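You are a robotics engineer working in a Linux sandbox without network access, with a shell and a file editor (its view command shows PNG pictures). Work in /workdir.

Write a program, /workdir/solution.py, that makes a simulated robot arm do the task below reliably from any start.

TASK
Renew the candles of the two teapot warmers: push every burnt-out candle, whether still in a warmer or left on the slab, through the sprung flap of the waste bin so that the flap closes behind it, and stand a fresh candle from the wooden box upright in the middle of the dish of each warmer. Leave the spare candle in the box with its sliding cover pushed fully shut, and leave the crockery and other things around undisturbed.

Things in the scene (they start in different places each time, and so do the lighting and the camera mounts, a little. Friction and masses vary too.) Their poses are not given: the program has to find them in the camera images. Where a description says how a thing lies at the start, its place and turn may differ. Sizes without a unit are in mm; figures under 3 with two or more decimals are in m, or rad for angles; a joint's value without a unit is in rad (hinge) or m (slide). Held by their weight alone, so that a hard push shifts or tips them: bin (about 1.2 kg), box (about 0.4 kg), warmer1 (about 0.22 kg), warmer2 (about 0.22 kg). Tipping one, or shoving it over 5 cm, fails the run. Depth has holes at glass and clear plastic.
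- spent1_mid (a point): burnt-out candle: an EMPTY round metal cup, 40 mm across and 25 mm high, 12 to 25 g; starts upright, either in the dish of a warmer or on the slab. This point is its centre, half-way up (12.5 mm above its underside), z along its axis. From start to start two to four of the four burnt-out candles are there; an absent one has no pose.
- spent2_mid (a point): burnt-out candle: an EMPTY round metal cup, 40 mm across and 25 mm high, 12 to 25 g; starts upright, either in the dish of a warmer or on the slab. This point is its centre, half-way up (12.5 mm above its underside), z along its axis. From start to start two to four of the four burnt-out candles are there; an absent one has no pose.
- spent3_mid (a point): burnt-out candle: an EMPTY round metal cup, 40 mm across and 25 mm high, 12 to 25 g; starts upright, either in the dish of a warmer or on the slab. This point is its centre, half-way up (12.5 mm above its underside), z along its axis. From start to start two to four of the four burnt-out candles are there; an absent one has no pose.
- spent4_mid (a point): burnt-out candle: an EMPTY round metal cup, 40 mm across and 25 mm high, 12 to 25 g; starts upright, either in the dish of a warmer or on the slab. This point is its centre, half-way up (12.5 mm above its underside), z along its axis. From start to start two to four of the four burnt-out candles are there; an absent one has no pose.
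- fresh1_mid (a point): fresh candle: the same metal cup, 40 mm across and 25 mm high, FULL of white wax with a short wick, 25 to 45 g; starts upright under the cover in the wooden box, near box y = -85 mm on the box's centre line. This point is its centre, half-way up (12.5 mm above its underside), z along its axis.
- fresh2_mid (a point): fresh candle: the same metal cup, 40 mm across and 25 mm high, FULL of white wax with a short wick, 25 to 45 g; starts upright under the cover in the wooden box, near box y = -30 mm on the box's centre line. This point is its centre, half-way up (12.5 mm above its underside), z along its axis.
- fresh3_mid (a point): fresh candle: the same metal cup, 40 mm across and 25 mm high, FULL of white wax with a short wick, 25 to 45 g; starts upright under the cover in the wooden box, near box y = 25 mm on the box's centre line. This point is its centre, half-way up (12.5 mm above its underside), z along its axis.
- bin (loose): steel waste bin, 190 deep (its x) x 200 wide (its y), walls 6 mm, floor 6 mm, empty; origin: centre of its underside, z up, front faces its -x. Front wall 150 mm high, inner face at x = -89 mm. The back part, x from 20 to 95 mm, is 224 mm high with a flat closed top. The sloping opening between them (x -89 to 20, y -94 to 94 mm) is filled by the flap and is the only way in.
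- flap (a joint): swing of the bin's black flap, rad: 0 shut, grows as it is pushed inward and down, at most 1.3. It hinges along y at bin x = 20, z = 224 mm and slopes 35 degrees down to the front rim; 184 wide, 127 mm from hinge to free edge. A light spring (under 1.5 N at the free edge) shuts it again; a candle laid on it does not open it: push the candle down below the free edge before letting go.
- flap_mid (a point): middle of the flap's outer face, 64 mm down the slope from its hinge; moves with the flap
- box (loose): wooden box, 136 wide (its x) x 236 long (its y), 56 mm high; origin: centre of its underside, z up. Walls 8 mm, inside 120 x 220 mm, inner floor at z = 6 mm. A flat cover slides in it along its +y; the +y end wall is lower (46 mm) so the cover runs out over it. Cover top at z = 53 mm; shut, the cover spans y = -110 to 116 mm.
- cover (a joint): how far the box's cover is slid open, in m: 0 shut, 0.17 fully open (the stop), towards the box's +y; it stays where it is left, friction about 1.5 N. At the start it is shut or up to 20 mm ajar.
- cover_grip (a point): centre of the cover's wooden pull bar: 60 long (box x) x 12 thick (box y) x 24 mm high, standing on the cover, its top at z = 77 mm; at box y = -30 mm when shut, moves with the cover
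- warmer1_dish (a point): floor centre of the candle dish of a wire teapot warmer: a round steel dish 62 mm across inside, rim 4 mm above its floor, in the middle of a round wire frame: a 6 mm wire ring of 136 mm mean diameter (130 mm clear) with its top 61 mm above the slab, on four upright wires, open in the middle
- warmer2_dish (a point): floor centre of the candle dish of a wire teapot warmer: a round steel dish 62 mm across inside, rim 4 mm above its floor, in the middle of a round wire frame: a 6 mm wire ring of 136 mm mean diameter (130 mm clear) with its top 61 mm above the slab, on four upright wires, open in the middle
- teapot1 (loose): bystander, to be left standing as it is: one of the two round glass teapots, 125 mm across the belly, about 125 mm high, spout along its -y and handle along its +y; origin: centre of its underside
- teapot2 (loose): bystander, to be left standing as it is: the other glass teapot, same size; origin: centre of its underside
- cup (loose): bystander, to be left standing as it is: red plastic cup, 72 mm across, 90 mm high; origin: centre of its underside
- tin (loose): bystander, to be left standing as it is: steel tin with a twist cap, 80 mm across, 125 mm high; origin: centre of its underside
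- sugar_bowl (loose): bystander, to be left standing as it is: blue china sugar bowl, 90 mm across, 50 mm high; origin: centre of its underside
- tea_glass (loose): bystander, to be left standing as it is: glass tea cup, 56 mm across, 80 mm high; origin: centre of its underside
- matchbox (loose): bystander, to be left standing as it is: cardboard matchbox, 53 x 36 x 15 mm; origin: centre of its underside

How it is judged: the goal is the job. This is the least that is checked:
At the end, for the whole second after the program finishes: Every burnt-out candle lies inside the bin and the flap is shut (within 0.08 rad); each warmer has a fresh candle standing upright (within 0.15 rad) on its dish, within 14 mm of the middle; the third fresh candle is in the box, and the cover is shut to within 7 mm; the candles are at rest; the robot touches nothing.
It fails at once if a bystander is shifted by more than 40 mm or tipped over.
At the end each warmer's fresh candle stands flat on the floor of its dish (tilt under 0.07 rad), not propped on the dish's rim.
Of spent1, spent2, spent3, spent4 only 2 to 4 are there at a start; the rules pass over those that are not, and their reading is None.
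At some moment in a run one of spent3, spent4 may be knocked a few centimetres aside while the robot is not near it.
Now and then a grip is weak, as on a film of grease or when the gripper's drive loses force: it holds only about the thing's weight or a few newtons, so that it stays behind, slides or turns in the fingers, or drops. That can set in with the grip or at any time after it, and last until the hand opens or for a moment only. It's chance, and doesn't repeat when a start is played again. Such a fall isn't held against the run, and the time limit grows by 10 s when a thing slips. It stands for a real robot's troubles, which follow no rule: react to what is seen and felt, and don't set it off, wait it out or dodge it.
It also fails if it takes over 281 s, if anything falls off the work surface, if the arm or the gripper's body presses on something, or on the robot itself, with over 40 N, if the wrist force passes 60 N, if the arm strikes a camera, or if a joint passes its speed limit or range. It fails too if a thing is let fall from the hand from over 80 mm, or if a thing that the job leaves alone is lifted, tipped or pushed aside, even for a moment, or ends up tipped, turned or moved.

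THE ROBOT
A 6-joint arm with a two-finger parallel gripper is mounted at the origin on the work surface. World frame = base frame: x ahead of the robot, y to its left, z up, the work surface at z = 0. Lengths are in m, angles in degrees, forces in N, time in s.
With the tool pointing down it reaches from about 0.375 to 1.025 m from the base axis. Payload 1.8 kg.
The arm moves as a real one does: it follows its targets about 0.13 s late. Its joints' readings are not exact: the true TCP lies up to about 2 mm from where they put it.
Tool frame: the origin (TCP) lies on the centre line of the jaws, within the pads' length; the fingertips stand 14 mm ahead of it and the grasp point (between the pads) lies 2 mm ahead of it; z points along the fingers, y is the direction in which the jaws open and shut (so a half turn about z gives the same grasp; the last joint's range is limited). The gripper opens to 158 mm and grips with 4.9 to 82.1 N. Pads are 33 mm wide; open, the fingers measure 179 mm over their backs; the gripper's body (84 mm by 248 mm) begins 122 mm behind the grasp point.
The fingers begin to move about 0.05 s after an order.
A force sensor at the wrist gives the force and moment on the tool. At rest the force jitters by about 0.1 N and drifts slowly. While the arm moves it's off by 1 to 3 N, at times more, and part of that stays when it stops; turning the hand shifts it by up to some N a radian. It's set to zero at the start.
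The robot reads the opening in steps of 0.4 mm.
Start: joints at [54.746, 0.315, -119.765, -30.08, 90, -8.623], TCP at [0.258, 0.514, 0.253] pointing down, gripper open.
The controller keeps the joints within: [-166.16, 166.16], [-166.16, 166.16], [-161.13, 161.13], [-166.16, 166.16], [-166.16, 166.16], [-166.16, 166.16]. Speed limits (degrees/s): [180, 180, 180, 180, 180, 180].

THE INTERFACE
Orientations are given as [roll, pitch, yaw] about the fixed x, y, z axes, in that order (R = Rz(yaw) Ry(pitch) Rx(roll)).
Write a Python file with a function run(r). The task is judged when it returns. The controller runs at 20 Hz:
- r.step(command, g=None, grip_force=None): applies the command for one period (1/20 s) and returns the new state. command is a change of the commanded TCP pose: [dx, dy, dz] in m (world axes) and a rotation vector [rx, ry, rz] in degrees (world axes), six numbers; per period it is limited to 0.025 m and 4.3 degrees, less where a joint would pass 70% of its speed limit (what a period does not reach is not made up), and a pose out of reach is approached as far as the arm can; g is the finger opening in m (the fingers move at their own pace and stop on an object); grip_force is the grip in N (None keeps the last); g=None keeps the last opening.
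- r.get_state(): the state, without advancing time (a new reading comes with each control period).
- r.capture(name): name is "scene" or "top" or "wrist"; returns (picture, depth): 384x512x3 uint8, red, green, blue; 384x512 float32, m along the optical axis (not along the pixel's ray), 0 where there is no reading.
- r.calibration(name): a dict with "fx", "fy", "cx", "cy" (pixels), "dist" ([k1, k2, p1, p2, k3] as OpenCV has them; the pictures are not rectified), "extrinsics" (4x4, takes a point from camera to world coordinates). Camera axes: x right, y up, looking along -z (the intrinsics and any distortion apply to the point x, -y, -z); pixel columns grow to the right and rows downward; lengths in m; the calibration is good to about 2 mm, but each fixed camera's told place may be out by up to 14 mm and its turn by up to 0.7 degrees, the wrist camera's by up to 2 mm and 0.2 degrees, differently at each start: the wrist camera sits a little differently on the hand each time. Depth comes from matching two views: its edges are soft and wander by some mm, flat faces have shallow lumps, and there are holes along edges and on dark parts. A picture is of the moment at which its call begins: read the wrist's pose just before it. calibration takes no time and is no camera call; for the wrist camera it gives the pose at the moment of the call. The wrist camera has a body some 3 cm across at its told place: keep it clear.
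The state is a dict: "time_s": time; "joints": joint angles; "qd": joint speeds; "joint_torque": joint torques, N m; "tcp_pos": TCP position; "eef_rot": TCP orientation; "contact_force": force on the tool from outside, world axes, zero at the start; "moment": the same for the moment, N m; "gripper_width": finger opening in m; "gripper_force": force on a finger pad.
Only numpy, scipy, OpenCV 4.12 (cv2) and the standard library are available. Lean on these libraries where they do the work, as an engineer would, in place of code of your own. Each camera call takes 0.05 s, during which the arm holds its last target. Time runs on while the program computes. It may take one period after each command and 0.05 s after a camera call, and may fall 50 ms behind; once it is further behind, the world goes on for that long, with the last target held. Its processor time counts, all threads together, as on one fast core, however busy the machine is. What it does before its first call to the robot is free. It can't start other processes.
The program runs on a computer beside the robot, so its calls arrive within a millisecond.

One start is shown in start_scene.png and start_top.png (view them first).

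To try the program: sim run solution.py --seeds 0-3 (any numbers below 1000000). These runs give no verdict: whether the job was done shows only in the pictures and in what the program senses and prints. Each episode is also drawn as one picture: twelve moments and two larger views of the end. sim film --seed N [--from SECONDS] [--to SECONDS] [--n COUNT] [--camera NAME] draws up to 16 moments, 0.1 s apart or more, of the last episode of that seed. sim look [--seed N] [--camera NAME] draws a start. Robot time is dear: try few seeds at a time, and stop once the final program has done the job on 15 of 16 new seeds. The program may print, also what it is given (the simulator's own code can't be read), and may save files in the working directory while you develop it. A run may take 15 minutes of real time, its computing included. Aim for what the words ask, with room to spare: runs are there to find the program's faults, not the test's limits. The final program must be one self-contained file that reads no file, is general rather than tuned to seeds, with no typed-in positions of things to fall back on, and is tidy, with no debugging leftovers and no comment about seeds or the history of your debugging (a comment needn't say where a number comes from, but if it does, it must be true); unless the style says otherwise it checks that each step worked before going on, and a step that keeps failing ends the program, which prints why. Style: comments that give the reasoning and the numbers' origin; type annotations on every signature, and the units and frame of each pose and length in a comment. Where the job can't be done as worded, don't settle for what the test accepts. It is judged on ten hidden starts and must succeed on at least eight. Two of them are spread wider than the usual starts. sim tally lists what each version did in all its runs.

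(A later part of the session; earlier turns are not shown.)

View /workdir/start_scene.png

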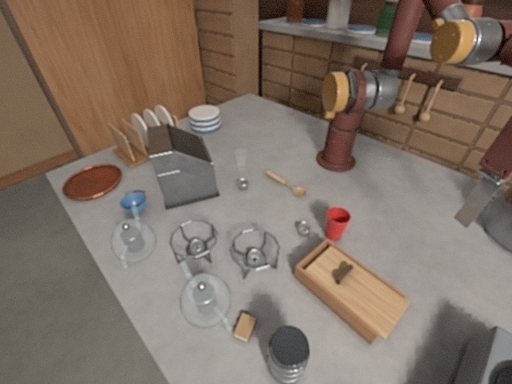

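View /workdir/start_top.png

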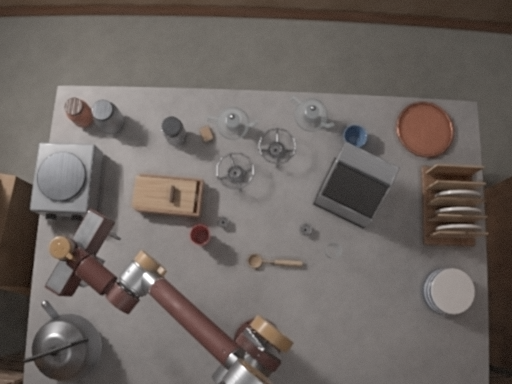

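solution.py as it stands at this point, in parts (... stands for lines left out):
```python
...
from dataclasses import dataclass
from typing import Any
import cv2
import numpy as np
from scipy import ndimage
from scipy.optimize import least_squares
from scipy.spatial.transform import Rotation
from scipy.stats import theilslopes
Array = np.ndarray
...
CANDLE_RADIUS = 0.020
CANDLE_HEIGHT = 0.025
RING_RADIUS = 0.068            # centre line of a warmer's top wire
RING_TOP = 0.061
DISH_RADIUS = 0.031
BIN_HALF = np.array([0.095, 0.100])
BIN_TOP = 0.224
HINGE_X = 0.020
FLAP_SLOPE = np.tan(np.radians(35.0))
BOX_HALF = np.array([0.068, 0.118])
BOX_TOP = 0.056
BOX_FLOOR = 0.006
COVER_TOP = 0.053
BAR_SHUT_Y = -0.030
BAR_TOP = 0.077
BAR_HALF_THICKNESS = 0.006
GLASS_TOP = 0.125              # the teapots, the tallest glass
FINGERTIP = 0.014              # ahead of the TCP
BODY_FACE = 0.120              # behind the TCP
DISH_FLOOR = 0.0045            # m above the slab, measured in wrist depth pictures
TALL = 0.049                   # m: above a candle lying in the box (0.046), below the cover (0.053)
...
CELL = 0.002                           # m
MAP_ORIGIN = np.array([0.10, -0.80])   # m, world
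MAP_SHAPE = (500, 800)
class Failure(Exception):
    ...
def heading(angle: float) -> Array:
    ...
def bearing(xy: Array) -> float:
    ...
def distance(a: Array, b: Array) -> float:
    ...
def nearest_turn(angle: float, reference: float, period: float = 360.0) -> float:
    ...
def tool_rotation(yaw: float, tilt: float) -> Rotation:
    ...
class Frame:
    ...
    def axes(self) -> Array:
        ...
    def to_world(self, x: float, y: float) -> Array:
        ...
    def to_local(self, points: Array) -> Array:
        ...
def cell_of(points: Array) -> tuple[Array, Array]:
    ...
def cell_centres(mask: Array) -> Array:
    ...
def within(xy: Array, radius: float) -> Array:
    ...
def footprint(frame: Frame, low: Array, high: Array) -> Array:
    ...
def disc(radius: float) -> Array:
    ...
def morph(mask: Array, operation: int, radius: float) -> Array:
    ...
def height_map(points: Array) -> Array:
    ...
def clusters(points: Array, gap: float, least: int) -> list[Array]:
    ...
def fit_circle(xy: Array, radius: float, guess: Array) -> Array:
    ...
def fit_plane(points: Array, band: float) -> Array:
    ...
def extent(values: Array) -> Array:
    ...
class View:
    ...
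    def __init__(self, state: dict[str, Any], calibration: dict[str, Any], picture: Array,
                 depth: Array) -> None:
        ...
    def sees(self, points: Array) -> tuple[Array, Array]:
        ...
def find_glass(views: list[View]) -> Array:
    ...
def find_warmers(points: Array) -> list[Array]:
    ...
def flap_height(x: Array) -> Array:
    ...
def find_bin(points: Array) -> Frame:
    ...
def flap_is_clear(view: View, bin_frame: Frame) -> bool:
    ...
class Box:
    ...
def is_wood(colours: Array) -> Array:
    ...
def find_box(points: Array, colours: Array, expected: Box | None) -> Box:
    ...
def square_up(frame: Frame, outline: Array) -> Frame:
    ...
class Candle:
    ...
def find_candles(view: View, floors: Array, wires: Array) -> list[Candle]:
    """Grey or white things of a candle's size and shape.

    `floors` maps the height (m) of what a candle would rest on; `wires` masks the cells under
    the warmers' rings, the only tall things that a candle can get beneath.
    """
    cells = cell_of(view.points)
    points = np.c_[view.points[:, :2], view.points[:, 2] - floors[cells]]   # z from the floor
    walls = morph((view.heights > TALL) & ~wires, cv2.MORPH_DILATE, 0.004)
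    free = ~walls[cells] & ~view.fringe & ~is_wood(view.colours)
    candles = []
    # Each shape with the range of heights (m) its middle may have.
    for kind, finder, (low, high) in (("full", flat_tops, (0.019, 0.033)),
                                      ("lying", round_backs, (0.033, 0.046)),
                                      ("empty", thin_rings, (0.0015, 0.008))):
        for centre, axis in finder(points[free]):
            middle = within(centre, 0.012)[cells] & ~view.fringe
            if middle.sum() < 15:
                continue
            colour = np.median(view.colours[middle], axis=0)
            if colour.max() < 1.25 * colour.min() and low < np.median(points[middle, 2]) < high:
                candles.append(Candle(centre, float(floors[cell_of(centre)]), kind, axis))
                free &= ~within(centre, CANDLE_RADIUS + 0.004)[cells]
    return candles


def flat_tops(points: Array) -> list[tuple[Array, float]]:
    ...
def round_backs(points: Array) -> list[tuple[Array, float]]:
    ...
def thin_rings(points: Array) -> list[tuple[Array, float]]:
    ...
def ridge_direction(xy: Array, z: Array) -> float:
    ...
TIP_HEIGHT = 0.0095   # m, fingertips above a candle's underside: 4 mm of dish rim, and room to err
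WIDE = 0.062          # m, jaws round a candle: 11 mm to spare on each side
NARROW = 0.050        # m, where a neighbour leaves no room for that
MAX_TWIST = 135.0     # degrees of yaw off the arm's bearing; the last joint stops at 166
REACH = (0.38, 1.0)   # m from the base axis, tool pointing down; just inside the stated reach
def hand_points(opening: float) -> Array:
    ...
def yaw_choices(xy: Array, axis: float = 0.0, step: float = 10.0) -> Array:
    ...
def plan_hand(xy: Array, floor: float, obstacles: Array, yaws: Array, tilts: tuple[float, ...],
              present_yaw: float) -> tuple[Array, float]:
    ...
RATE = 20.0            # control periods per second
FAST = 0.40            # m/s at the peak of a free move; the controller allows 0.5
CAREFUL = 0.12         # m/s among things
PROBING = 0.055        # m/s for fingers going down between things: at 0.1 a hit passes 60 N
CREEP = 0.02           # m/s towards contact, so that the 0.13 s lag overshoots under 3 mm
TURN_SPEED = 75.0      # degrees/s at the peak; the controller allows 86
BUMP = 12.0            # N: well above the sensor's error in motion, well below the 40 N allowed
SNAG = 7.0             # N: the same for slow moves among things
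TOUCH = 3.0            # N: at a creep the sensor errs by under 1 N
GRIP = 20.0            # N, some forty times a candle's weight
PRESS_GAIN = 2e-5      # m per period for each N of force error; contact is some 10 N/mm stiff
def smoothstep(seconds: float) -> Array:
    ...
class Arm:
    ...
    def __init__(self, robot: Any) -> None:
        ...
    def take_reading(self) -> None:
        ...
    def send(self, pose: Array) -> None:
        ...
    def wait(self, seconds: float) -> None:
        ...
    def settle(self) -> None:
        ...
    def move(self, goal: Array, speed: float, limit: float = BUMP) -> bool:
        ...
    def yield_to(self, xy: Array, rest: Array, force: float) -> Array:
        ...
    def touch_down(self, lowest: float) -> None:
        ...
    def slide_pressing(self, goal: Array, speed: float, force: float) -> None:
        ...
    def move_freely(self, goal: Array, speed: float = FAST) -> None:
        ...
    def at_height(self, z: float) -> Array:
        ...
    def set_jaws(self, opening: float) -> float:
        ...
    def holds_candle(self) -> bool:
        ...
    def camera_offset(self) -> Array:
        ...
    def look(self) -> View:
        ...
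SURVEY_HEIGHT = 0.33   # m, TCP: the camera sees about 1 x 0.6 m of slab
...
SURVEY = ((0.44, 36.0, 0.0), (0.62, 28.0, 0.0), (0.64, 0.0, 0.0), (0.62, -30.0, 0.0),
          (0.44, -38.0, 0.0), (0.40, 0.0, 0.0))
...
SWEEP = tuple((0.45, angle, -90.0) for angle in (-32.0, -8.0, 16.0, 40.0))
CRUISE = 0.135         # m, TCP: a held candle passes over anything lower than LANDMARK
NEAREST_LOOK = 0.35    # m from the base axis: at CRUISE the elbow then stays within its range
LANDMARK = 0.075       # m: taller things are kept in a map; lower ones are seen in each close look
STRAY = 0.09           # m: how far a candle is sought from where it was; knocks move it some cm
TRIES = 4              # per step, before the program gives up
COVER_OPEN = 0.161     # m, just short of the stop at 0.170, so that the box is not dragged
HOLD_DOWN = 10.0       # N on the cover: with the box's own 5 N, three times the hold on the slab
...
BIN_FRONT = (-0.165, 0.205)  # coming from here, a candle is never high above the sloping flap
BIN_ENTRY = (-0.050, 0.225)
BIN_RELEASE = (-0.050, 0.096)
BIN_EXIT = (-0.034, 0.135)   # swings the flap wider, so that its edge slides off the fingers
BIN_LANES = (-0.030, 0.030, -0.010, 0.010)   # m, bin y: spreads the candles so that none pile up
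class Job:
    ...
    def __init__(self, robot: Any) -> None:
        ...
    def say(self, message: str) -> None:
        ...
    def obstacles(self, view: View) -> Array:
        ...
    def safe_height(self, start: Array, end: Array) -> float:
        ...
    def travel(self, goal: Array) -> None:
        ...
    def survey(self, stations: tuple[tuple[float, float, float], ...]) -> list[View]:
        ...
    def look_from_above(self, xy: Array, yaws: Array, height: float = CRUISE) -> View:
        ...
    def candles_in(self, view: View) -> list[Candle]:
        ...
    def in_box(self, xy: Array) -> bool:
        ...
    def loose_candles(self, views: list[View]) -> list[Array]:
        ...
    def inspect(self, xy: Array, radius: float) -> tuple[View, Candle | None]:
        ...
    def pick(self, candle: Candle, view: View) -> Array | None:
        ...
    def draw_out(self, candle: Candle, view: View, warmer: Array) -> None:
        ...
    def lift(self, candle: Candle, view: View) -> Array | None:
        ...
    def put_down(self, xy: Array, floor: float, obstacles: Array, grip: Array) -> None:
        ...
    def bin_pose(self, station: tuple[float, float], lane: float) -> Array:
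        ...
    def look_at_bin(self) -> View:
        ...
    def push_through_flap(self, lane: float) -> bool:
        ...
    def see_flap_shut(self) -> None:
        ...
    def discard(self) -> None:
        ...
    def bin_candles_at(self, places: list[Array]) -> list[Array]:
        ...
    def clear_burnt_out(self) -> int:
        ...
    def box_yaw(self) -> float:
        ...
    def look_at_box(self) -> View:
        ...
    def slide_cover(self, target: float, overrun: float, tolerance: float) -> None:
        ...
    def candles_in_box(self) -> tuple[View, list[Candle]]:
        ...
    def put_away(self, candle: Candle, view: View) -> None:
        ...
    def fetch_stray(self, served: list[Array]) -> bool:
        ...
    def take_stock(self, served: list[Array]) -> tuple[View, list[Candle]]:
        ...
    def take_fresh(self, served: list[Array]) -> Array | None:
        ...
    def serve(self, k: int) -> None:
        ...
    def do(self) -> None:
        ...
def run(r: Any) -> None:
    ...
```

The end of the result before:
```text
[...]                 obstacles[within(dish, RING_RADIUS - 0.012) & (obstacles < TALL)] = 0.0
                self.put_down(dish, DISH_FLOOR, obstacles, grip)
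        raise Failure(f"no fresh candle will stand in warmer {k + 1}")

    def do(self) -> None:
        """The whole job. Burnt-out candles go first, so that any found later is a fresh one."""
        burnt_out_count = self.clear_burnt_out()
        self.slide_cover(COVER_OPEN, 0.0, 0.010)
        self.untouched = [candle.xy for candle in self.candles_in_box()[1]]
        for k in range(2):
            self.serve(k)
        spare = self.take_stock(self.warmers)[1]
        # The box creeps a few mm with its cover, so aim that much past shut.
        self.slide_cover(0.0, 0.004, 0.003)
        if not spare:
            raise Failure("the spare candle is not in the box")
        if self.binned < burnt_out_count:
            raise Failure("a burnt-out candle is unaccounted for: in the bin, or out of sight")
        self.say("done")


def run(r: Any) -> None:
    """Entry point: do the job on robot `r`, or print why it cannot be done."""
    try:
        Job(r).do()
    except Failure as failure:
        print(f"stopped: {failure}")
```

```bash
cd /workdir && md5sum solution.py && sim run solution.py --seeds 300-307 2>&1 | tee final_a.txt
```

```text
5b817fd5ea5986efca9242475cc1d482  solution.py
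seed 300: ran (125.71 s, 1.26 s of it while the program computed)
  peaks (forces smoothed over 0.04 s; joint_speed as a share of its limit): {'wrist_N': 12.59, 'joint_speed': 0.61}
  printed:
      27.8 s  a burnt-out candle is in the bin
      45.2 s  a burnt-out candle is in the bin
      67.4 s  the cover is 157 mm open; the box moved 3 mm
      87.6 s  a fresh candle stands 0.7 mm from the middle of warmer 1
     108.1 s  a fresh candle stands 4.0 mm from the middle of warmer 2
     124.4 s  the cover is -1 mm open; the box moved 8 mm
     124.4 s  done
seed 301: ran (146.9 s, 1.45 s of it while the program computed)
  peaks (forces smoothed over 0.04 s; joint_speed as a share of its limit): {'wrist_N': 15.26, 'joint_speed': 0.54}
  printed:
      30.0 s  a burnt-out candle is in the bin
      47.8 s  a burnt-out candle is in the bin
      87.8 s  the cover is 156 mm open; the box moved 2 mm
     107.2 s  a fresh candle stands 1.0 mm from the middle of warmer 1
     129.6 s  a fresh candle stands 1.0 mm from the middle of warmer 2
     145.6 s  the cover is -1 mm open; the box moved 6 mm
    stopped: a burnt-out candle is unaccounted for: in the bin, or out of sight
seed 302: ran (162.87 s, 1.42 s of it while the program computed)
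  peaks (forces smoothed over 0.04 s; joint_speed as a share of its limit): {'wrist_N': 14.04, 'joint_speed': 0.58}
  printed:
      27.6 s  a burnt-out candle is in the bin
      38.2 s  the candle slipped on being lifted
      51.6 s  a burnt-out candle is in the bin
      70.1 s  a burnt-out candle is in the bin
      92.3 s  the cover is 158 mm open; the box moved 4 mm
     112.3 s  a fresh candle stands 2.7 mm from the middle of warmer 1
     123.8 s  the candle slipped on being lifted
     144.6 s  a fresh candle stands 1.9 mm from the middle of warmer 2
     161.5 s  the cover is -0 mm open; the box moved 9 mm
     161.5 s  done
seed 303: ran (146.97 s, 1.38 s of it while the program computed)
  peaks (forces smoothed over 0.04 s; joint_speed as a share of its limit): {'wrist_N': 15.21, 'joint_speed': 0.58}
  printed:
      27.3 s  a burnt-out candle is in the bin
      45.5 s  a burnt-out candle is in the bin
      61.7 s  a burnt-out candle is in the bin
      84.7 s  the cover is 157 mm open; the box moved 4 mm
     105.9 s  a fresh candle stands 1.4 mm from the middle of warmer 1
     128.8 s  a fresh candle stands 3.5 mm from the middle of warmer 2
     145.6 s  the cover is -0 mm open; the box moved 8 mm
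     145.6 s  done
seed 304: ran (124.93 s, 1.23 s of it while the program computed)
  peaks (forces smoothed over 0.04 s; joint_speed as a share of its limit): {'wrist_N': 13.94, 'joint_speed': 0.49}
  printed:
      27.6 s  a burnt-out candle is in the bin
      44.7 s  a burnt-out candle is in the bin
      67.2 s  the cover is 159 mm open; the box moved 3 mm
      86.3 s  a fresh candle stands 1.6 mm from the middle of warmer 1
     106.6 s  a fresh candle stands 0.9 mm from the middle of warmer 2
     123.6 s  the cover is -1 mm open; the box moved 6 mm
     123.6 s  done
seed 305: ran (128.62 s, 1.18 s of it while the program computed)
  peaks (forces smoothed over 0.04 s; joint_speed as a share of its limit): {'wrist_N': 13.65, 'joint_speed': 0.58}
  printed:
      27.1 s  a burnt-out candle is in the bin
      44.8 s  a burnt-out candle is in the bin
      68.0 s  the cover is 156 mm open; the box moved 4 mm
      90.4 s  a fresh candle stands 0.7 mm from the middle of warmer 1
     110.3 s  a fresh candle stands 0.3 mm from the middle of warmer 2
     127.3 s  the cover is -1 mm open; the box moved 8 mm
     127.3 s  done
seed 306: ran (149.47 s, 1.42 s of it while the program computed)
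  peaks (forces smoothed over 0.04 s; joint_speed as a share of its limit): {'wrist_N': 10.57, 'joint_speed': 0.55}
  printed:
      29.0 s  a burnt-out candle is in the bin
      45.4 s  a burnt-out candle is in the bin
      61.9 s  a burnt-out candle is in the bin
      85.6 s  the cover is 158 mm open; the box moved 3 mm
     106.5 s  a fresh candle stands 1.1 mm from the middle of warmer 1
     128.9 s  a fresh candle stands 2.1 mm from the middle of warmer 2
     148.1 s  the cover is 0 mm open; the box moved 8 mm
     148.1 s  done
seed 307: ran (145.22 s, 1.27 s of it while the program computed)
  peaks (forces smoothed over 0.04 s; joint_speed as a share of its limit): {'wrist_N': 13.28, 'joint_speed': 0.58}
  printed:
      28.8 s  a burnt-out candle is in the bin
      46.1 s  a burnt-out candle is in the bin
      63.0 s  a burnt-out candle is in the bin
      86.1 s  the cover is 157 mm open; the box moved 4 mm
     107.4 s  a fresh candle stands 0.9 mm from the middle of warmer 1
     126.9 s  a fresh candle stands 4.9 mm from the middle of warmer 2
     143.9 s  the cover is -1 mm open; the box moved 9 mm
     143.9 s  done
seed 300 drawn, picture: /workdir/pics/film_65_300.png
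seed 301 drawn, picture: /workdir/pics/film_65_301.png
seed 302 drawn, picture: /workdir/pics/film_65_302.png
seed 303 drawn, picture: /workdir/pics/film_65_303.png
seed 304 drawn, picture: /workdir/pics/film_65_304.png
seed 305 drawn, picture: /workdir/pics/film_65_305.png
seed 306 drawn, picture: /workdir/pics/film_65_306.png
seed 307 drawn, picture: /workdir/pics/film_65_307.png
8 run
```

View /workdir/pics/film_65_301.png

```bash
cd /workdir && sim look --seed 301 --camera top; cat hook.py; cat t5.py; cat ed.py; cat sh.py
```

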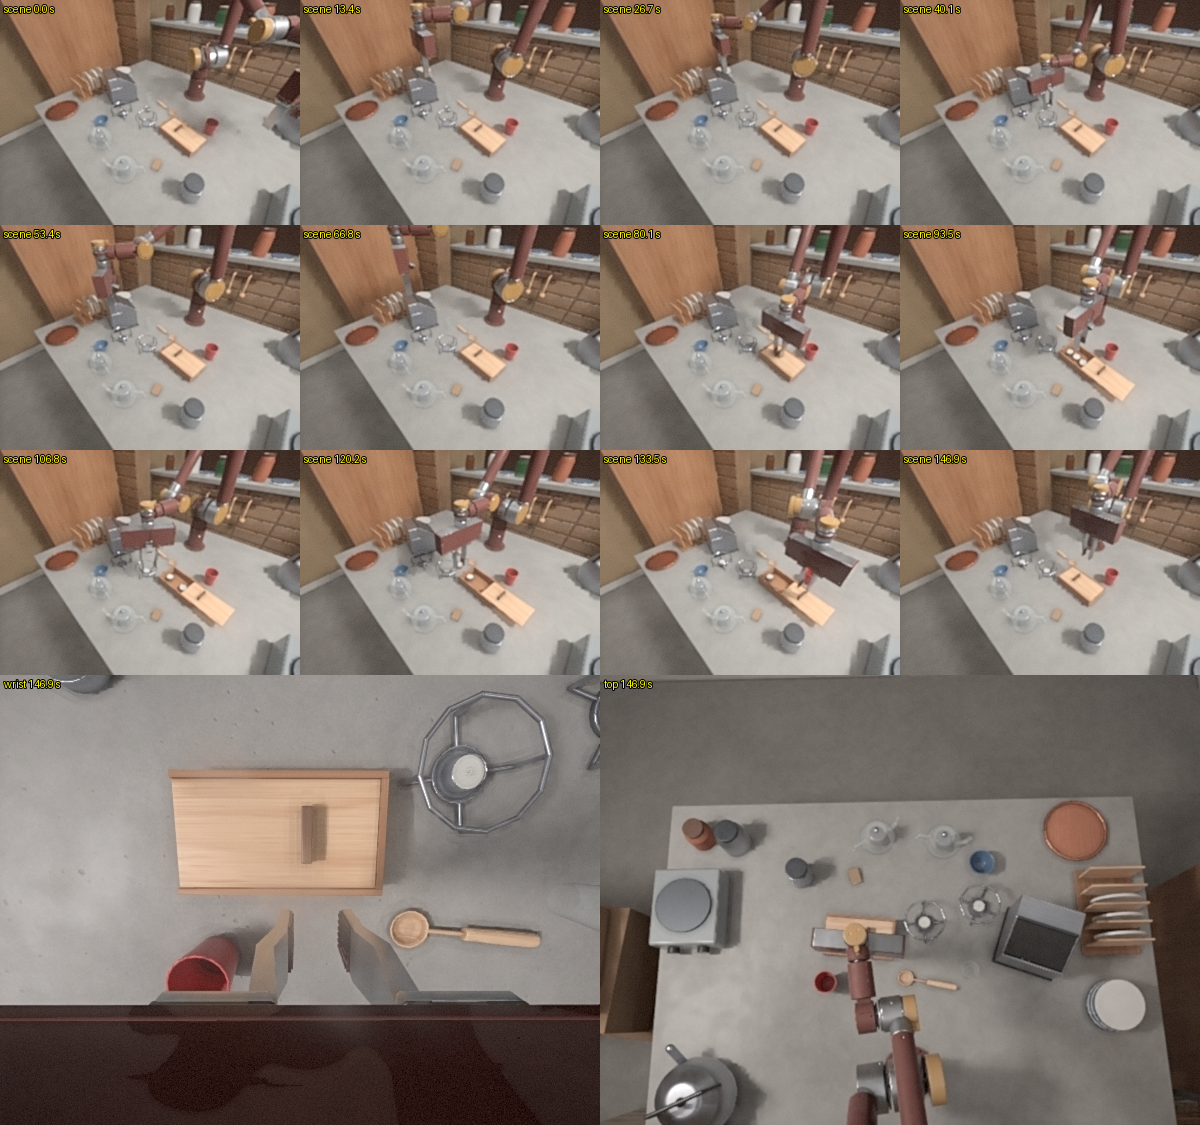

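```text
picture: /workdir/pics/look_1.png


# ---- development recorder
import pickle as _pk, time as _t, traceback as _tb
_run=run
_DROP=None
class _R:
    def __init__(s,r): s.r=r; s.shots=[]; s.log=[]
    def step(s,c,g=None,f=None):
        st=s.r.step(c,g,f); s.log.append((st['time_s'],*st['tcp_pos'],*st['contact_force'],st['gripper_width'],st['gripper_force'],g,*s.arm.pose,*st['joints'])); return st
    def get_state(s): return s.r.get_state()
    def calibration(s,n): return s.r.calibration(n)
    def capture(s,n):
        st=s.r.get_state();c=s.r.calibration(n);x=s.r.capture(n);s.shots.append((st,c,x));return x
_ai=Arm.__init__
def _init(self,robot): robot.arm=self; _ai(self,robot)
Arm.__init__=_init
_ph=plan_hand
def plan_hand(*a):
    o=_ph(*a); P=o[0][:3]+tool_rotation(*o[0][3:]).apply(hand_points(o[1])); m=a[2]>a[1]+.006; Q=np.c_[cell_centres(m),a[2][m]]; Q=Q[np.linalg.norm(Q[:,:2]-a[0],axis=1)<.2]; P=P[P[:,2]<.1]
    print('      plan',np.round(o[0],3),o[1],'clear %.0f'%(1000*min([np.hypot(*(Q[Q[:,2]>p[2]-.008,:2]-p[:2]).T).min(initial=1) for p in P[::2]]))); return o
_lc=Job.loose_candles
def _lc2(self,v):
    o=_lc(self,v); print('      loose',np.round(o,3).tolist(),'W',np.round(self.warmers,3).tolist(),'bin',self.bin.xy.round(3),round(self.bin.yaw),'box',self.box.frame.xy.round(3),round(self.box.frame.yaw)); return o
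Job.loose_candles=_lc2
def run(r):
    np.set_printoptions(suppress=True,linewidth=200)
    w=_R(r)
    try: _run(w)
    except Exception: print(_tb.format_exc())
    n=f'data/r_{_t.time_ns()%10**12}.pkl'; print(n)
    w.shots=[(a,b,(c[0],c[1])) for a,b,c in w.shots[:42]]; _pk.dump((w.shots,np.array(w.log)),open(n,'wb'))
    L=np.array(w.log)
    m=(L[:,9]==0)&(L[:,7]>.008)&(L[:,7]<.045)&(L[:,8]<12)&(np.abs(np.gradient(L[:,7]))<.0005); weak=L[m,0]
    print('      weak at',np.round(weak,1).tolist()[:1]+[round(float(b),1) for a,b in zip(weak,weak[1:]) if b-a>1], len(weak),'maxJ',np.abs(L[:,15:]).max(0).round())
from off import *
import sys,time
for f in sys.argv[1:]:
  J,V,T,sh,L=load(f);print(f);t0=time.process_time()
  for v,t in zip(V,T):
    cs=J.candles_in(v)
    if cs:print(' %.0f'%t,v.camera[:3,3].round(2),' '.join('%s%s'%(c.kind[0],(c.xy*1000).round().astype(int)) for c in cs))
  print((time.process_time()-t0)/len(V))
s=open('solution.py').read()
def rep(a,b):
    global s
    assert s.count(a)==1,(s.count(a),a)
    s=s.replace(a,b)
def between(a,b,new):
    global s
    i=s.index(a);j=s.index(b,i);s=s[:i]+new+s[j:]
def save():
    open('solution.py','w').write(s);open('dev.py','w').write(s+open('hook.py').read())
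from u import *
import sys
sh,L=pickle.load(open(sys.argv[1],'rb'))
a,b=float(sys.argv[2]),float(sys.argv[3])
ims=[]
for s,c,(im,dep) in sh:
    if a<=s['time_s']<=b:
        x=np.vstack([im[:290,:,::-1],hcol(cloud(dep,c)[...,2],dep,0,float(sys.argv[4]) if len(sys.argv)>4 else .08)[:290]]).copy()
        cv2.putText(x,'%.1f'%s['time_s'],(5,20),0,.7,(0,255,255),2);ims.append(x)
ims=ims[:8]
while len(ims)>4 and len(ims)%4: ims.append(ims[0]*0)
cv2.imwrite('pics/a.png',np.vstack([np.hstack(ims[i:i+4]) for i in range(0,len(ims),4)]))
```

```bash
cd /workdir && python3 -c "
import cv2;a=cv2.imread('pics/look_1.png');print(a.shape);cv2.imwrite('pics/a.png',cv2.resize(a,None,fx=1400/a.shape[1],fy=1400/a.shape[1],interpolation=cv2.INTER_CUBIC))"
python3 - <<'E'
s=open('/workdir/solution.py').read()+open('/workdir/hook.py').read()+'''
Job.do=lambda self: None
'''
open('/workdir/dev_survey.py','w').write(s)
E
sim run dev_survey.py --seeds 301
```

View /workdir/pics/a.png

```text
(384, 512, 3)
seed 301: ran (13.58 s, 0.63 s of it while the program computed)
  peaks (forces smoothed over 0.04 s; joint_speed as a share of its limit): {'wrist_N': 3.79, 'joint_speed': 0.29}
  printed:
          loose [[0.543, -0.257], [0.698, -0.271], [0.399, -0.15]] W [[0.495, -0.064], [0.546, -0.256]] bin [ 0.411 -0.422] -20 box [0.446 0.162] 354
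    data/r_518134049861.pkl
          weak at [] 0 maxJ [ 61.  31. 132.  30.  90.  41.]
seed 301 drawn, picture: /workdir/pics/film_66_301.png
1 run
```

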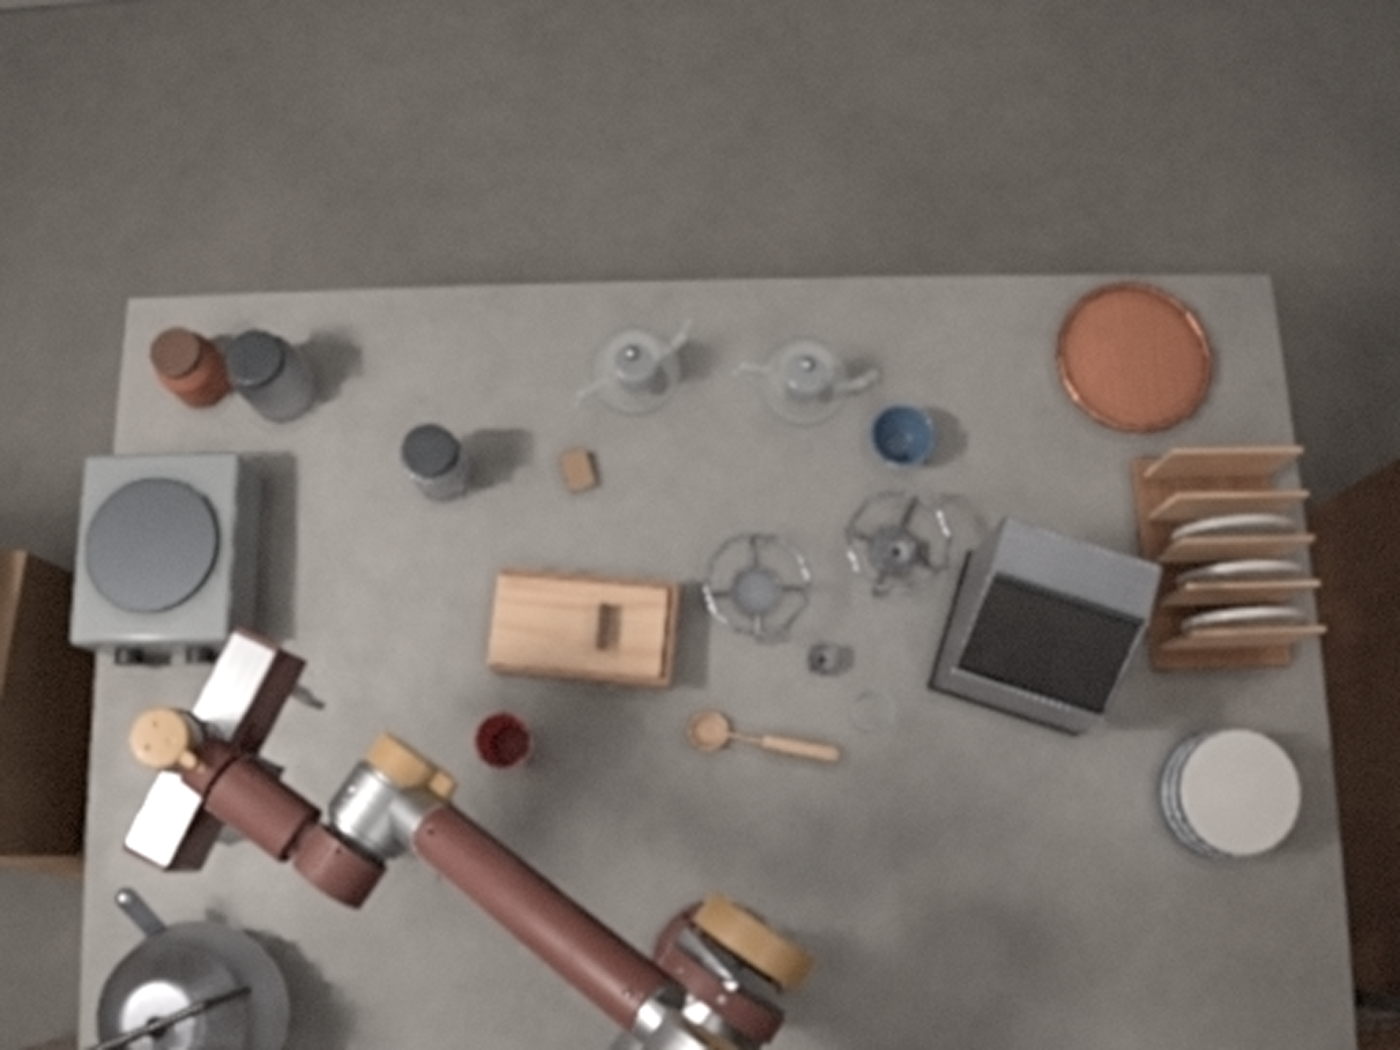

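```bash
cd /workdir && python3 t5.py data/r_518134049861.pkl; cat off.py; python3 sh.py data/r_518134049861.pkl 0 20 .06; sed -n 316,342p solution.py; ls data | wc -l
```

View /workdir/pics/a.png

```text
data/r_518134049861.pkl
 2 [0.41 0.31 0.55] e[ 395 -148]
 5 [0.71 0.01 0.55] e[ 543 -257]
 6 [ 0.6  -0.33  0.54] e[ 543 -257] e[ 698 -271]
 8 [ 0.41 -0.31  0.54] e[ 399 -150] e[ 545 -259]
 10 [0.47 0.01 0.54] e[ 396 -150] e[ 541 -257]
 12 [ 0.39 -0.41  0.49] e[ 401 -151] e[ 546 -259]
0.030820925571428587
from u import *
import solution as S
from solution import *
def load(f):
    sh,L=pickle.load(open(f,'rb'))
    V=[View(s,c,*x) for s,c,x in sh];T=[s['time_s'] for s,c,x in sh]
    class A:
        state={'time_s':0}
        def __init__(s,r):pass
        def camera_offset(s):pass
        def move_freely(s,*a):pass
        def at_height(s,*a):pass
    S.Arm=A; Job.survey=lambda s,x:V[:len(SURVEY)]; Job.look_at_bin=lambda s:V[6]
    return Job(None),V,T,sh,L
def patch(H,xy,r=.2,k=4,hi=.24):
    a,b=cell_of(np.array(xy));n=int(r/CELL);p=H[a-n:a+n,b-n:b+n][::-1,::-1]
    return cv2.resize(hcol(p,p+1,0,hi),None,fx=k,fy=k,interpolation=0)
    # A swing of 0.08 rad would lower this part of the flap by 8 mm.
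    return bool(abs(np.median(offset)) < 0.006 and np.mean(offset > 0.012) < 0.01)


@dataclass
class Box:
    """The wooden box and its cover."""
    frame: Frame
    opening: float   # m, how far the cover is slid along the box's y


def is_wood(colours: Array) -> Array:
    """Which colours (red, green, blue, relative to the slab's) are brown, not grey or red."""
    red, green, blue = colours.T
    return (red > 1.25 * blue) & (green > 1.05 * blue)


def find_box(points: Array, colours: Array, expected: Box | None) -> Box:
    """The box from its top outline and its pull bar; `expected` is the last sighting, if any."""
    level = points[(np.abs(points[:, 2] - BOX_TOP + 0.002) < 0.005) & is_wood(colours)]
    # Points at the bar's height that are not on the side of something taller.
    taller = morph(height_map(points) > BAR_TOP + 0.012, cv2.MORPH_DILATE, 0.010)
    bar_level = points[(np.abs(points[:, 2] - BAR_TOP) < 0.006) & ~taller[cell_of(points)]]
    for group in clusters(level, 0.006, 2000):
        outline = cell_centres(height_map(level[group]) > 0)
        centre, size, angle = cv2.minAreaRect(outline.astype(np.float32))
        if abs(min(size) - 2 * BOX_HALF[0]) > 0.02 or max(size) < 2 * BOX_HALF[1] - 0.02:
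47
```

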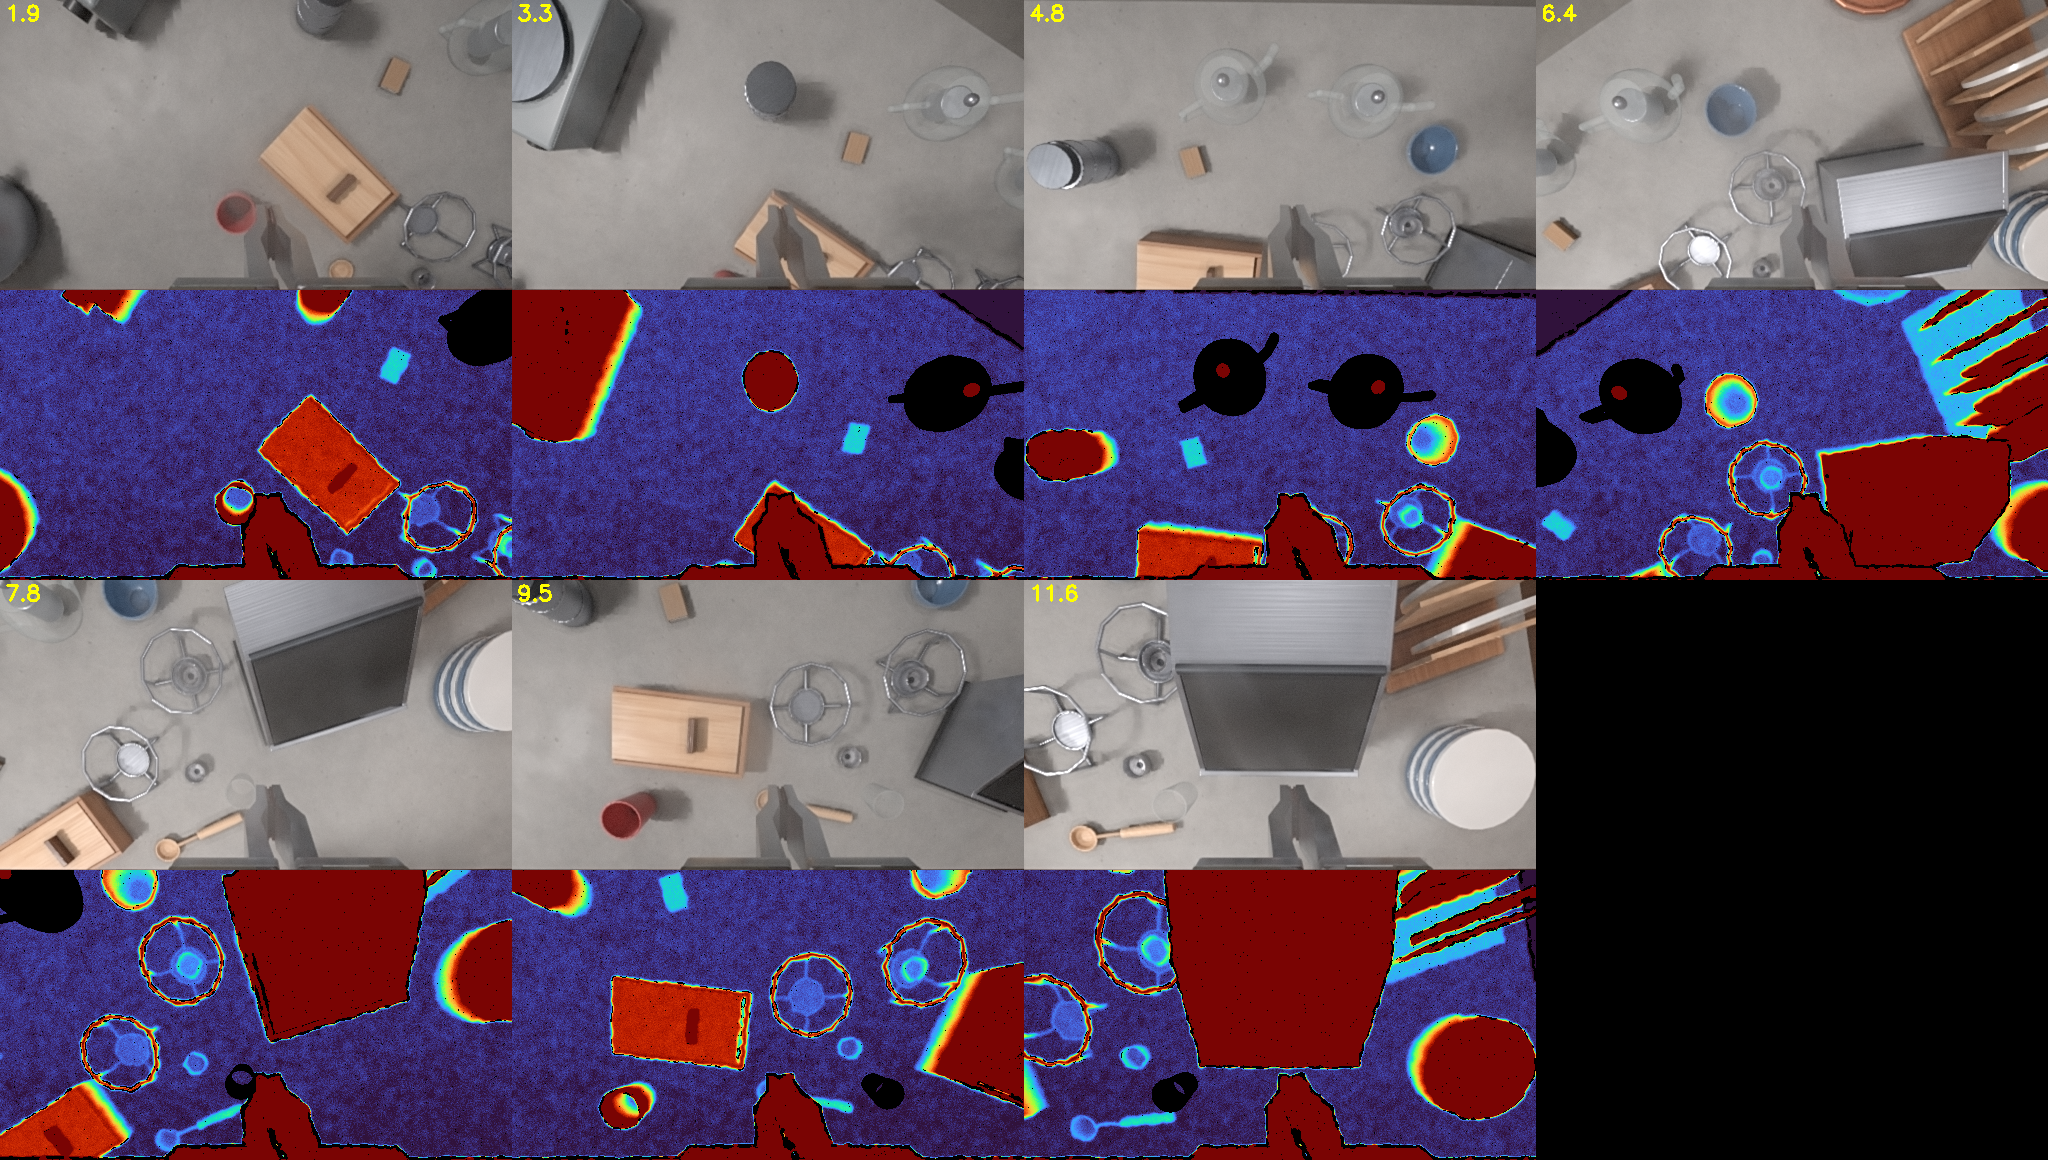

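```bash
cd /workdir && cat > t9.py <<'E'
from off import *
import glob,sys
from multiprocessing import Pool
def one(f):
    out=[]
    try: J,V,T,sh,L=load(f)
    except Exception as e: return out
    floors=np.zeros(MAP_SHAPE,np.float32); floors[footprint(J.box.frame,-BOX_HALF,BOX_HALF)]=BOX_FLOOR
    wires=np.zeros(MAP_SHAPE,bool)
    for w in J.warmers:
        floors[within(w,DISH_RADIUS+.003)]=DISH_FLOOR; wires|=within(w,RING_RADIUS+.012)
    for v,t in zip(V,T):
        cells=cell_of(v.points); P=np.c_[v.points[:,:2],v.points[:,2]-floors[cells]]
        walls=morph((v.heights>TALL)&~wires,cv2.MORPH_DILATE,.004); free=~walls[cells]&~v.fringe&~is_wood(v.colours)
        for kind,fn,(lo,hi) in (("full",flat_tops,(.019,.033)),("lying",round_backs,(.033,.046)),("empty",thin_rings,(.0015,.008))):
          for c,_ in fn(P[free]):
            m=within(c,.012)[cells]&~v.fringe
            if m.sum()<15 or not lo<np.median(P[m,2])<hi: continue
            col=np.median(v.colours[m],0)
            a=(within(c,.036)&~within(c,.028))[cells]
            out.append((kind,col.max()/col.min(),col[2]/col[0],*np.percentile(P[a,2],[10,25,50])*1000,a.sum(),distance(c,v.camera[:3,3]),f,t,c.round(3)))
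    return out
with Pool(4) as p: R=sum(p.map(one,sorted(glob.glob('data/r_*.pkl'))),[])
for k in ('empty','full','lying'):
    r=[x for x in R if x[0]==k]; g=[x for x in r if x[1]<1.25]; b=[x for x in r if x[1]>=1.25]
    print(k,len(g),len(b))
    for x in sorted(g,key=lambda x:-x[4])[:8]: print('  grey',*['%.2f'%y for y in x[1:8]],*x[8:])
    for x in sorted(b,key=lambda x:x[4])[:8]: print('  col ',*['%.2f'%y for y in x[1:8]],*x[8:])
    print('  colour pct',np.percentile([x[1] for x in g],[50,99,100]), sorted(round(x[1],2) for x in b)[:10])
E
python3 t9.py
```

```text
empty 514 226
  grey 1.23 1.23 17.00 19.67 23.02 551.00 0.11 data/r_518134049861.pkl 6.4 [ 0.698 -0.271]
  grey 1.14 1.14 -0.06 1.16 4.12 275.00 0.50 data/r_170108378699.pkl 3.3 [ 0.682 -0.156]
  grey 1.14 1.14 -0.06 1.16 4.12 275.00 0.50 data/r_623913706831.pkl 3.3 [ 0.682 -0.156]
  grey 1.04 1.04 0.08 1.09 3.73 111.00 0.44 data/r_848935098755.pkl 6.35 [0.519 0.115]
  grey 1.10 1.10 -1.03 0.85 2.78 267.00 0.46 data/r_712755948252.pkl 48.6667 [0.554 0.056]
  grey 1.10 1.10 -0.31 0.82 2.38 201.00 0.37 data/r_878374853173.pkl 2.05 [ 0.548 -0.063]
  grey 1.05 1.04 -0.16 0.80 2.01 355.00 0.22 data/r_848935098755.pkl 25.8583 [0.518 0.114]
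  grey 1.13 1.13 -0.39 0.73 2.24 649.00 0.21 data/r_170108378699.pkl 14.6917 [ 0.688 -0.16 ]
  col  1.47 0.68 -0.93 -0.35 0.48 587.00 0.34 data/r_286706608878.pkl 43.1583 [0.339 0.014]
  col  1.39 0.72 -0.79 -0.27 0.44 589.00 0.32 data/r_712755948252.pkl 129.6833 [0.322 0.007]
  col  1.38 0.73 -0.88 -0.26 0.69 389.00 0.13 data/r_176207547708.pkl 54.95 [0.337 0.057]
  col  1.40 0.72 -0.80 -0.19 0.42 598.00 0.32 data/r_712755948252.pkl 91.9667 [0.321 0.006]
  col  1.63 1.63 -1.07 -0.15 5.55 582.00 0.34 data/r_664099112572.pkl 9.7 [ 0.679 -0.254]
  col  1.45 1.45 -1.01 0.13 15.43 614.00 0.34 data/r_882703043463.pkl 81.4417 [ 0.756 -0.306]
  col  1.56 1.56 -0.94 0.19 14.59 646.00 0.34 data/r_882703043463.pkl 61.925 [ 0.755 -0.307]
  col  1.93 1.93 -0.56 0.23 8.09 1204.00 0.28 data/r_848935098755.pkl 98.4917 [ 0.735 -0.284]
  colour pct [1.0874 1.1371 1.2293] [np.float32(1.3), np.float32(1.32), np.float32(1.33), np.float32(1.34), np.float32(1.36), np.float32(1.36), np.float32(1.36), np.float32(1.38), np.float32(1.38), np.float32(1.39)]
full 416 0
  grey 1.03 1.01 5.24 5.74 6.35 815.00 0.02 data/r_171431384857.pkl 117.6333 [0.493 0.457]
  grey 1.04 1.01 5.02 5.67 6.27 820.00 0.03 data/r_171431384857.pkl 110.9833 [0.491 0.433]
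  grey 1.03 1.01 -0.05 4.50 6.40 997.00 0.03 data/r_171431384857.pkl 117.6333 [0.489 0.406]
  grey 1.05 1.05 -0.44 0.82 3.32 424.00 0.30 data/r_453246993118.pkl 145.8917 [ 0.607 -0.027]
  grey 1.04 1.04 -0.50 0.81 2.97 427.00 0.30 data/r_169333248274.pkl 130.6167 [ 0.607 -0.029]
  grey 1.05 1.05 -0.46 0.72 3.21 429.00 0.30 data/r_453246993118.pkl 144.6917 [ 0.607 -0.027]
  grey 1.03 1.03 -0.38 0.69 2.77 414.00 0.30 data/r_453246993118.pkl 157.8417 [ 0.607 -0.027]
  grey 1.03 1.03 -0.57 0.68 2.57 418.00 0.30 data/r_169333248274.pkl 131.0667 [ 0.608 -0.029]
  colour pct [1.0334 1.0738 1.1141] []
lying 22 15
  grey 1.07 1.07 -0.47 0.17 1.79 904.00 0.07 data/r_176207547708.pkl 83.7 [0.56 0.4 ]
  grey 1.07 1.07 -0.63 0.09 1.87 929.00 0.07 data/r_176207547708.pkl 101.9583 [0.56 0.4 ]
  grey 1.07 1.07 -0.77 0.07 1.82 927.00 0.07 data/r_176207547708.pkl 120.025 [0.56 0.4 ]
  grey 1.07 1.07 -0.61 0.06 1.81 924.00 0.07 data/r_176207547708.pkl 120.475 [0.56  0.401]
  grey 1.09 1.09 -0.93 0.06 0.96 274.00 0.24 data/r_906211723063.pkl 119.3917 [ 0.504 -0.096]
  grey 1.10 1.10 -0.54 0.04 1.15 801.00 0.07 data/r_170108378699.pkl 129.6333 [0.419 0.234]
  grey 1.07 1.07 -0.67 0.03 1.97 918.00 0.07 data/r_176207547708.pkl 120.925 [0.56 0.4 ]
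  grey 1.09 1.09 -0.64 -0.02 0.97 793.00 0.07 data/r_170108378699.pkl 130.0833 [0.42  0.233]
  col  1.94 1.94 -0.66 0.33 7.76 655.00 0.35 data/r_725595821975.pkl 64.725 [ 0.735 -0.238]
  col  1.97 1.97 -0.80 0.46 7.66 611.00 0.35 data/r_725595821975.pkl 84.5 [ 0.735 -0.238]
  col  1.94 1.94 -0.38 0.95 9.63 607.00 0.35 data/r_725595821975.pkl 11.7417 [ 0.742 -0.238]
  col  1.87 1.87 0.08 1.68 8.96 416.00 0.34 data/r_453246993118.pkl 88.2083 [ 0.76  -0.262]
  col  2.00 2.00 -0.19 1.71 8.89 575.00 0.25 data/r_286962664129.pkl 11.75 [ 0.714 -0.171]
  col  1.95 1.95 -0.22 1.86 10.10 567.00 0.32 data/r_169333248274.pkl 11.65 [ 0.75  -0.189]
  col  1.95 1.95 -0.22 1.86 10.10 567.00 0.32 data/r_820381593231.pkl 11.65 [ 0.75  -0.189]
  col  2.01 2.01 -0.05 2.87 11.07 571.00 0.32 data/r_712755948252.pkl 65.7833 [ 0.713 -0.252]
  colour pct [1.0845 1.1023 1.1029] [np.float32(1.79), np.float32(1.79), np.float32(1.8), np.float32(1.87), np.float32(1.89), np.float32(1.91), np.float32(1.93), np.float32(1.94), np.float32(1.94), np.float32(1.95)]
```

```bash
cd /workdir && cat >> t9.py <<'E'
print()
for k in ('empty','full','lying'):
    print(k,'blue/red of grey',np.percentile([x[2] for x in R if x[0]==k and x[1]<1.25],[0,1,50,99,100]).round(3), 'least n',min(x[6] for x in R if x[0]==k))
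print('warm',sorted(round(float(x[2]),2) for x in R if x[1]>=1.25 and x[2]<1)[-12:])
print('blue',sorted((round(float(x[2]),2),round(float(x[4]),1),round(x[7],2)) for x in R if x[1]>=1.25 and x[2]>1)[:14])
E
python3 t9.py | tail -5
```

```text
empty blue/red of grey [1.023 1.038 1.087 1.137 1.229] least n 111
full blue/red of grey [0.99  0.994 1.025 1.074 1.114] least n 206
lying blue/red of grey [1.045 1.046 1.084 1.102 1.103] least n 186
warm [0.68, 0.72, 0.72, 0.73]
blue [(1.3, 21.8, 0.22), (1.32, 21.7, 0.29), (1.33, 19.3, 0.28), (1.34, 20.3, 0.24), (1.36, 19.4, 0.24), (1.36, 19.6, 0.24), (1.36, 19.6, 0.24), (1.38, 17.3, 0.29), (1.39, 21.0, 0.11), (1.4, 19.7, 0.14), (1.43, 18.4, 0.26), (1.44, 22.3, 0.27), (1.44, 22.4, 0.27), (1.44, 23.2, 0.28)]
```

```bash
cd /workdir && cp solution.py v65.py && python3 - <<'E'
from ed import *
rep('''            if middle.sum() < 15:
                continue
''','''            around = (within(centre, 0.036) & ~within(centre, 0.028))[cells]
            if middle.sum() < 15 or around.sum() < 15:
                continue
            # Glare can turn a bowl's bottom into a grey ring, but round that the china rises to
            # 20 mm, whereas a candle has the floor in sight on some side.
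            if np.percentile(points[around, 2], 25) > 0.012:
                continue
''')
save()
E
awk 'length>100' solution.py
cat > t10.py <<'E'
from off import *
import glob, v65
from multiprocessing import Pool
def one(f):
    try: J,V,T,sh,L=load(f)
    except Exception: return 0,[]
    n=0;d=[]
    new=S.find_candles
    for v,t in zip(V,T):
        S.find_candles=new; a=J.candles_in(v); S.find_candles=v65.find_candles; b=J.candles_in(v); n+=len(b)
        if len(a)!=len(b): d.append((f,t,[c.xy.round(3) for c in b if all(distance(c.xy,e.xy)>.005 for e in a)]))
    S.find_candles=new
    return n,d
with Pool(4) as p: R=p.map(one,sorted(glob.glob('data/r_*.pkl')))
print(sum(r[0] for r in R),sum((r[1] for r in R),[]))
E
python3 t10.py; md5sum solution.py
```

```text
952 [('data/r_518134049861.pkl', 6.4, [array([ 0.698, -0.271])])]
ec9bf0cfa23cfba752b907201f70dffb  solution.py
```

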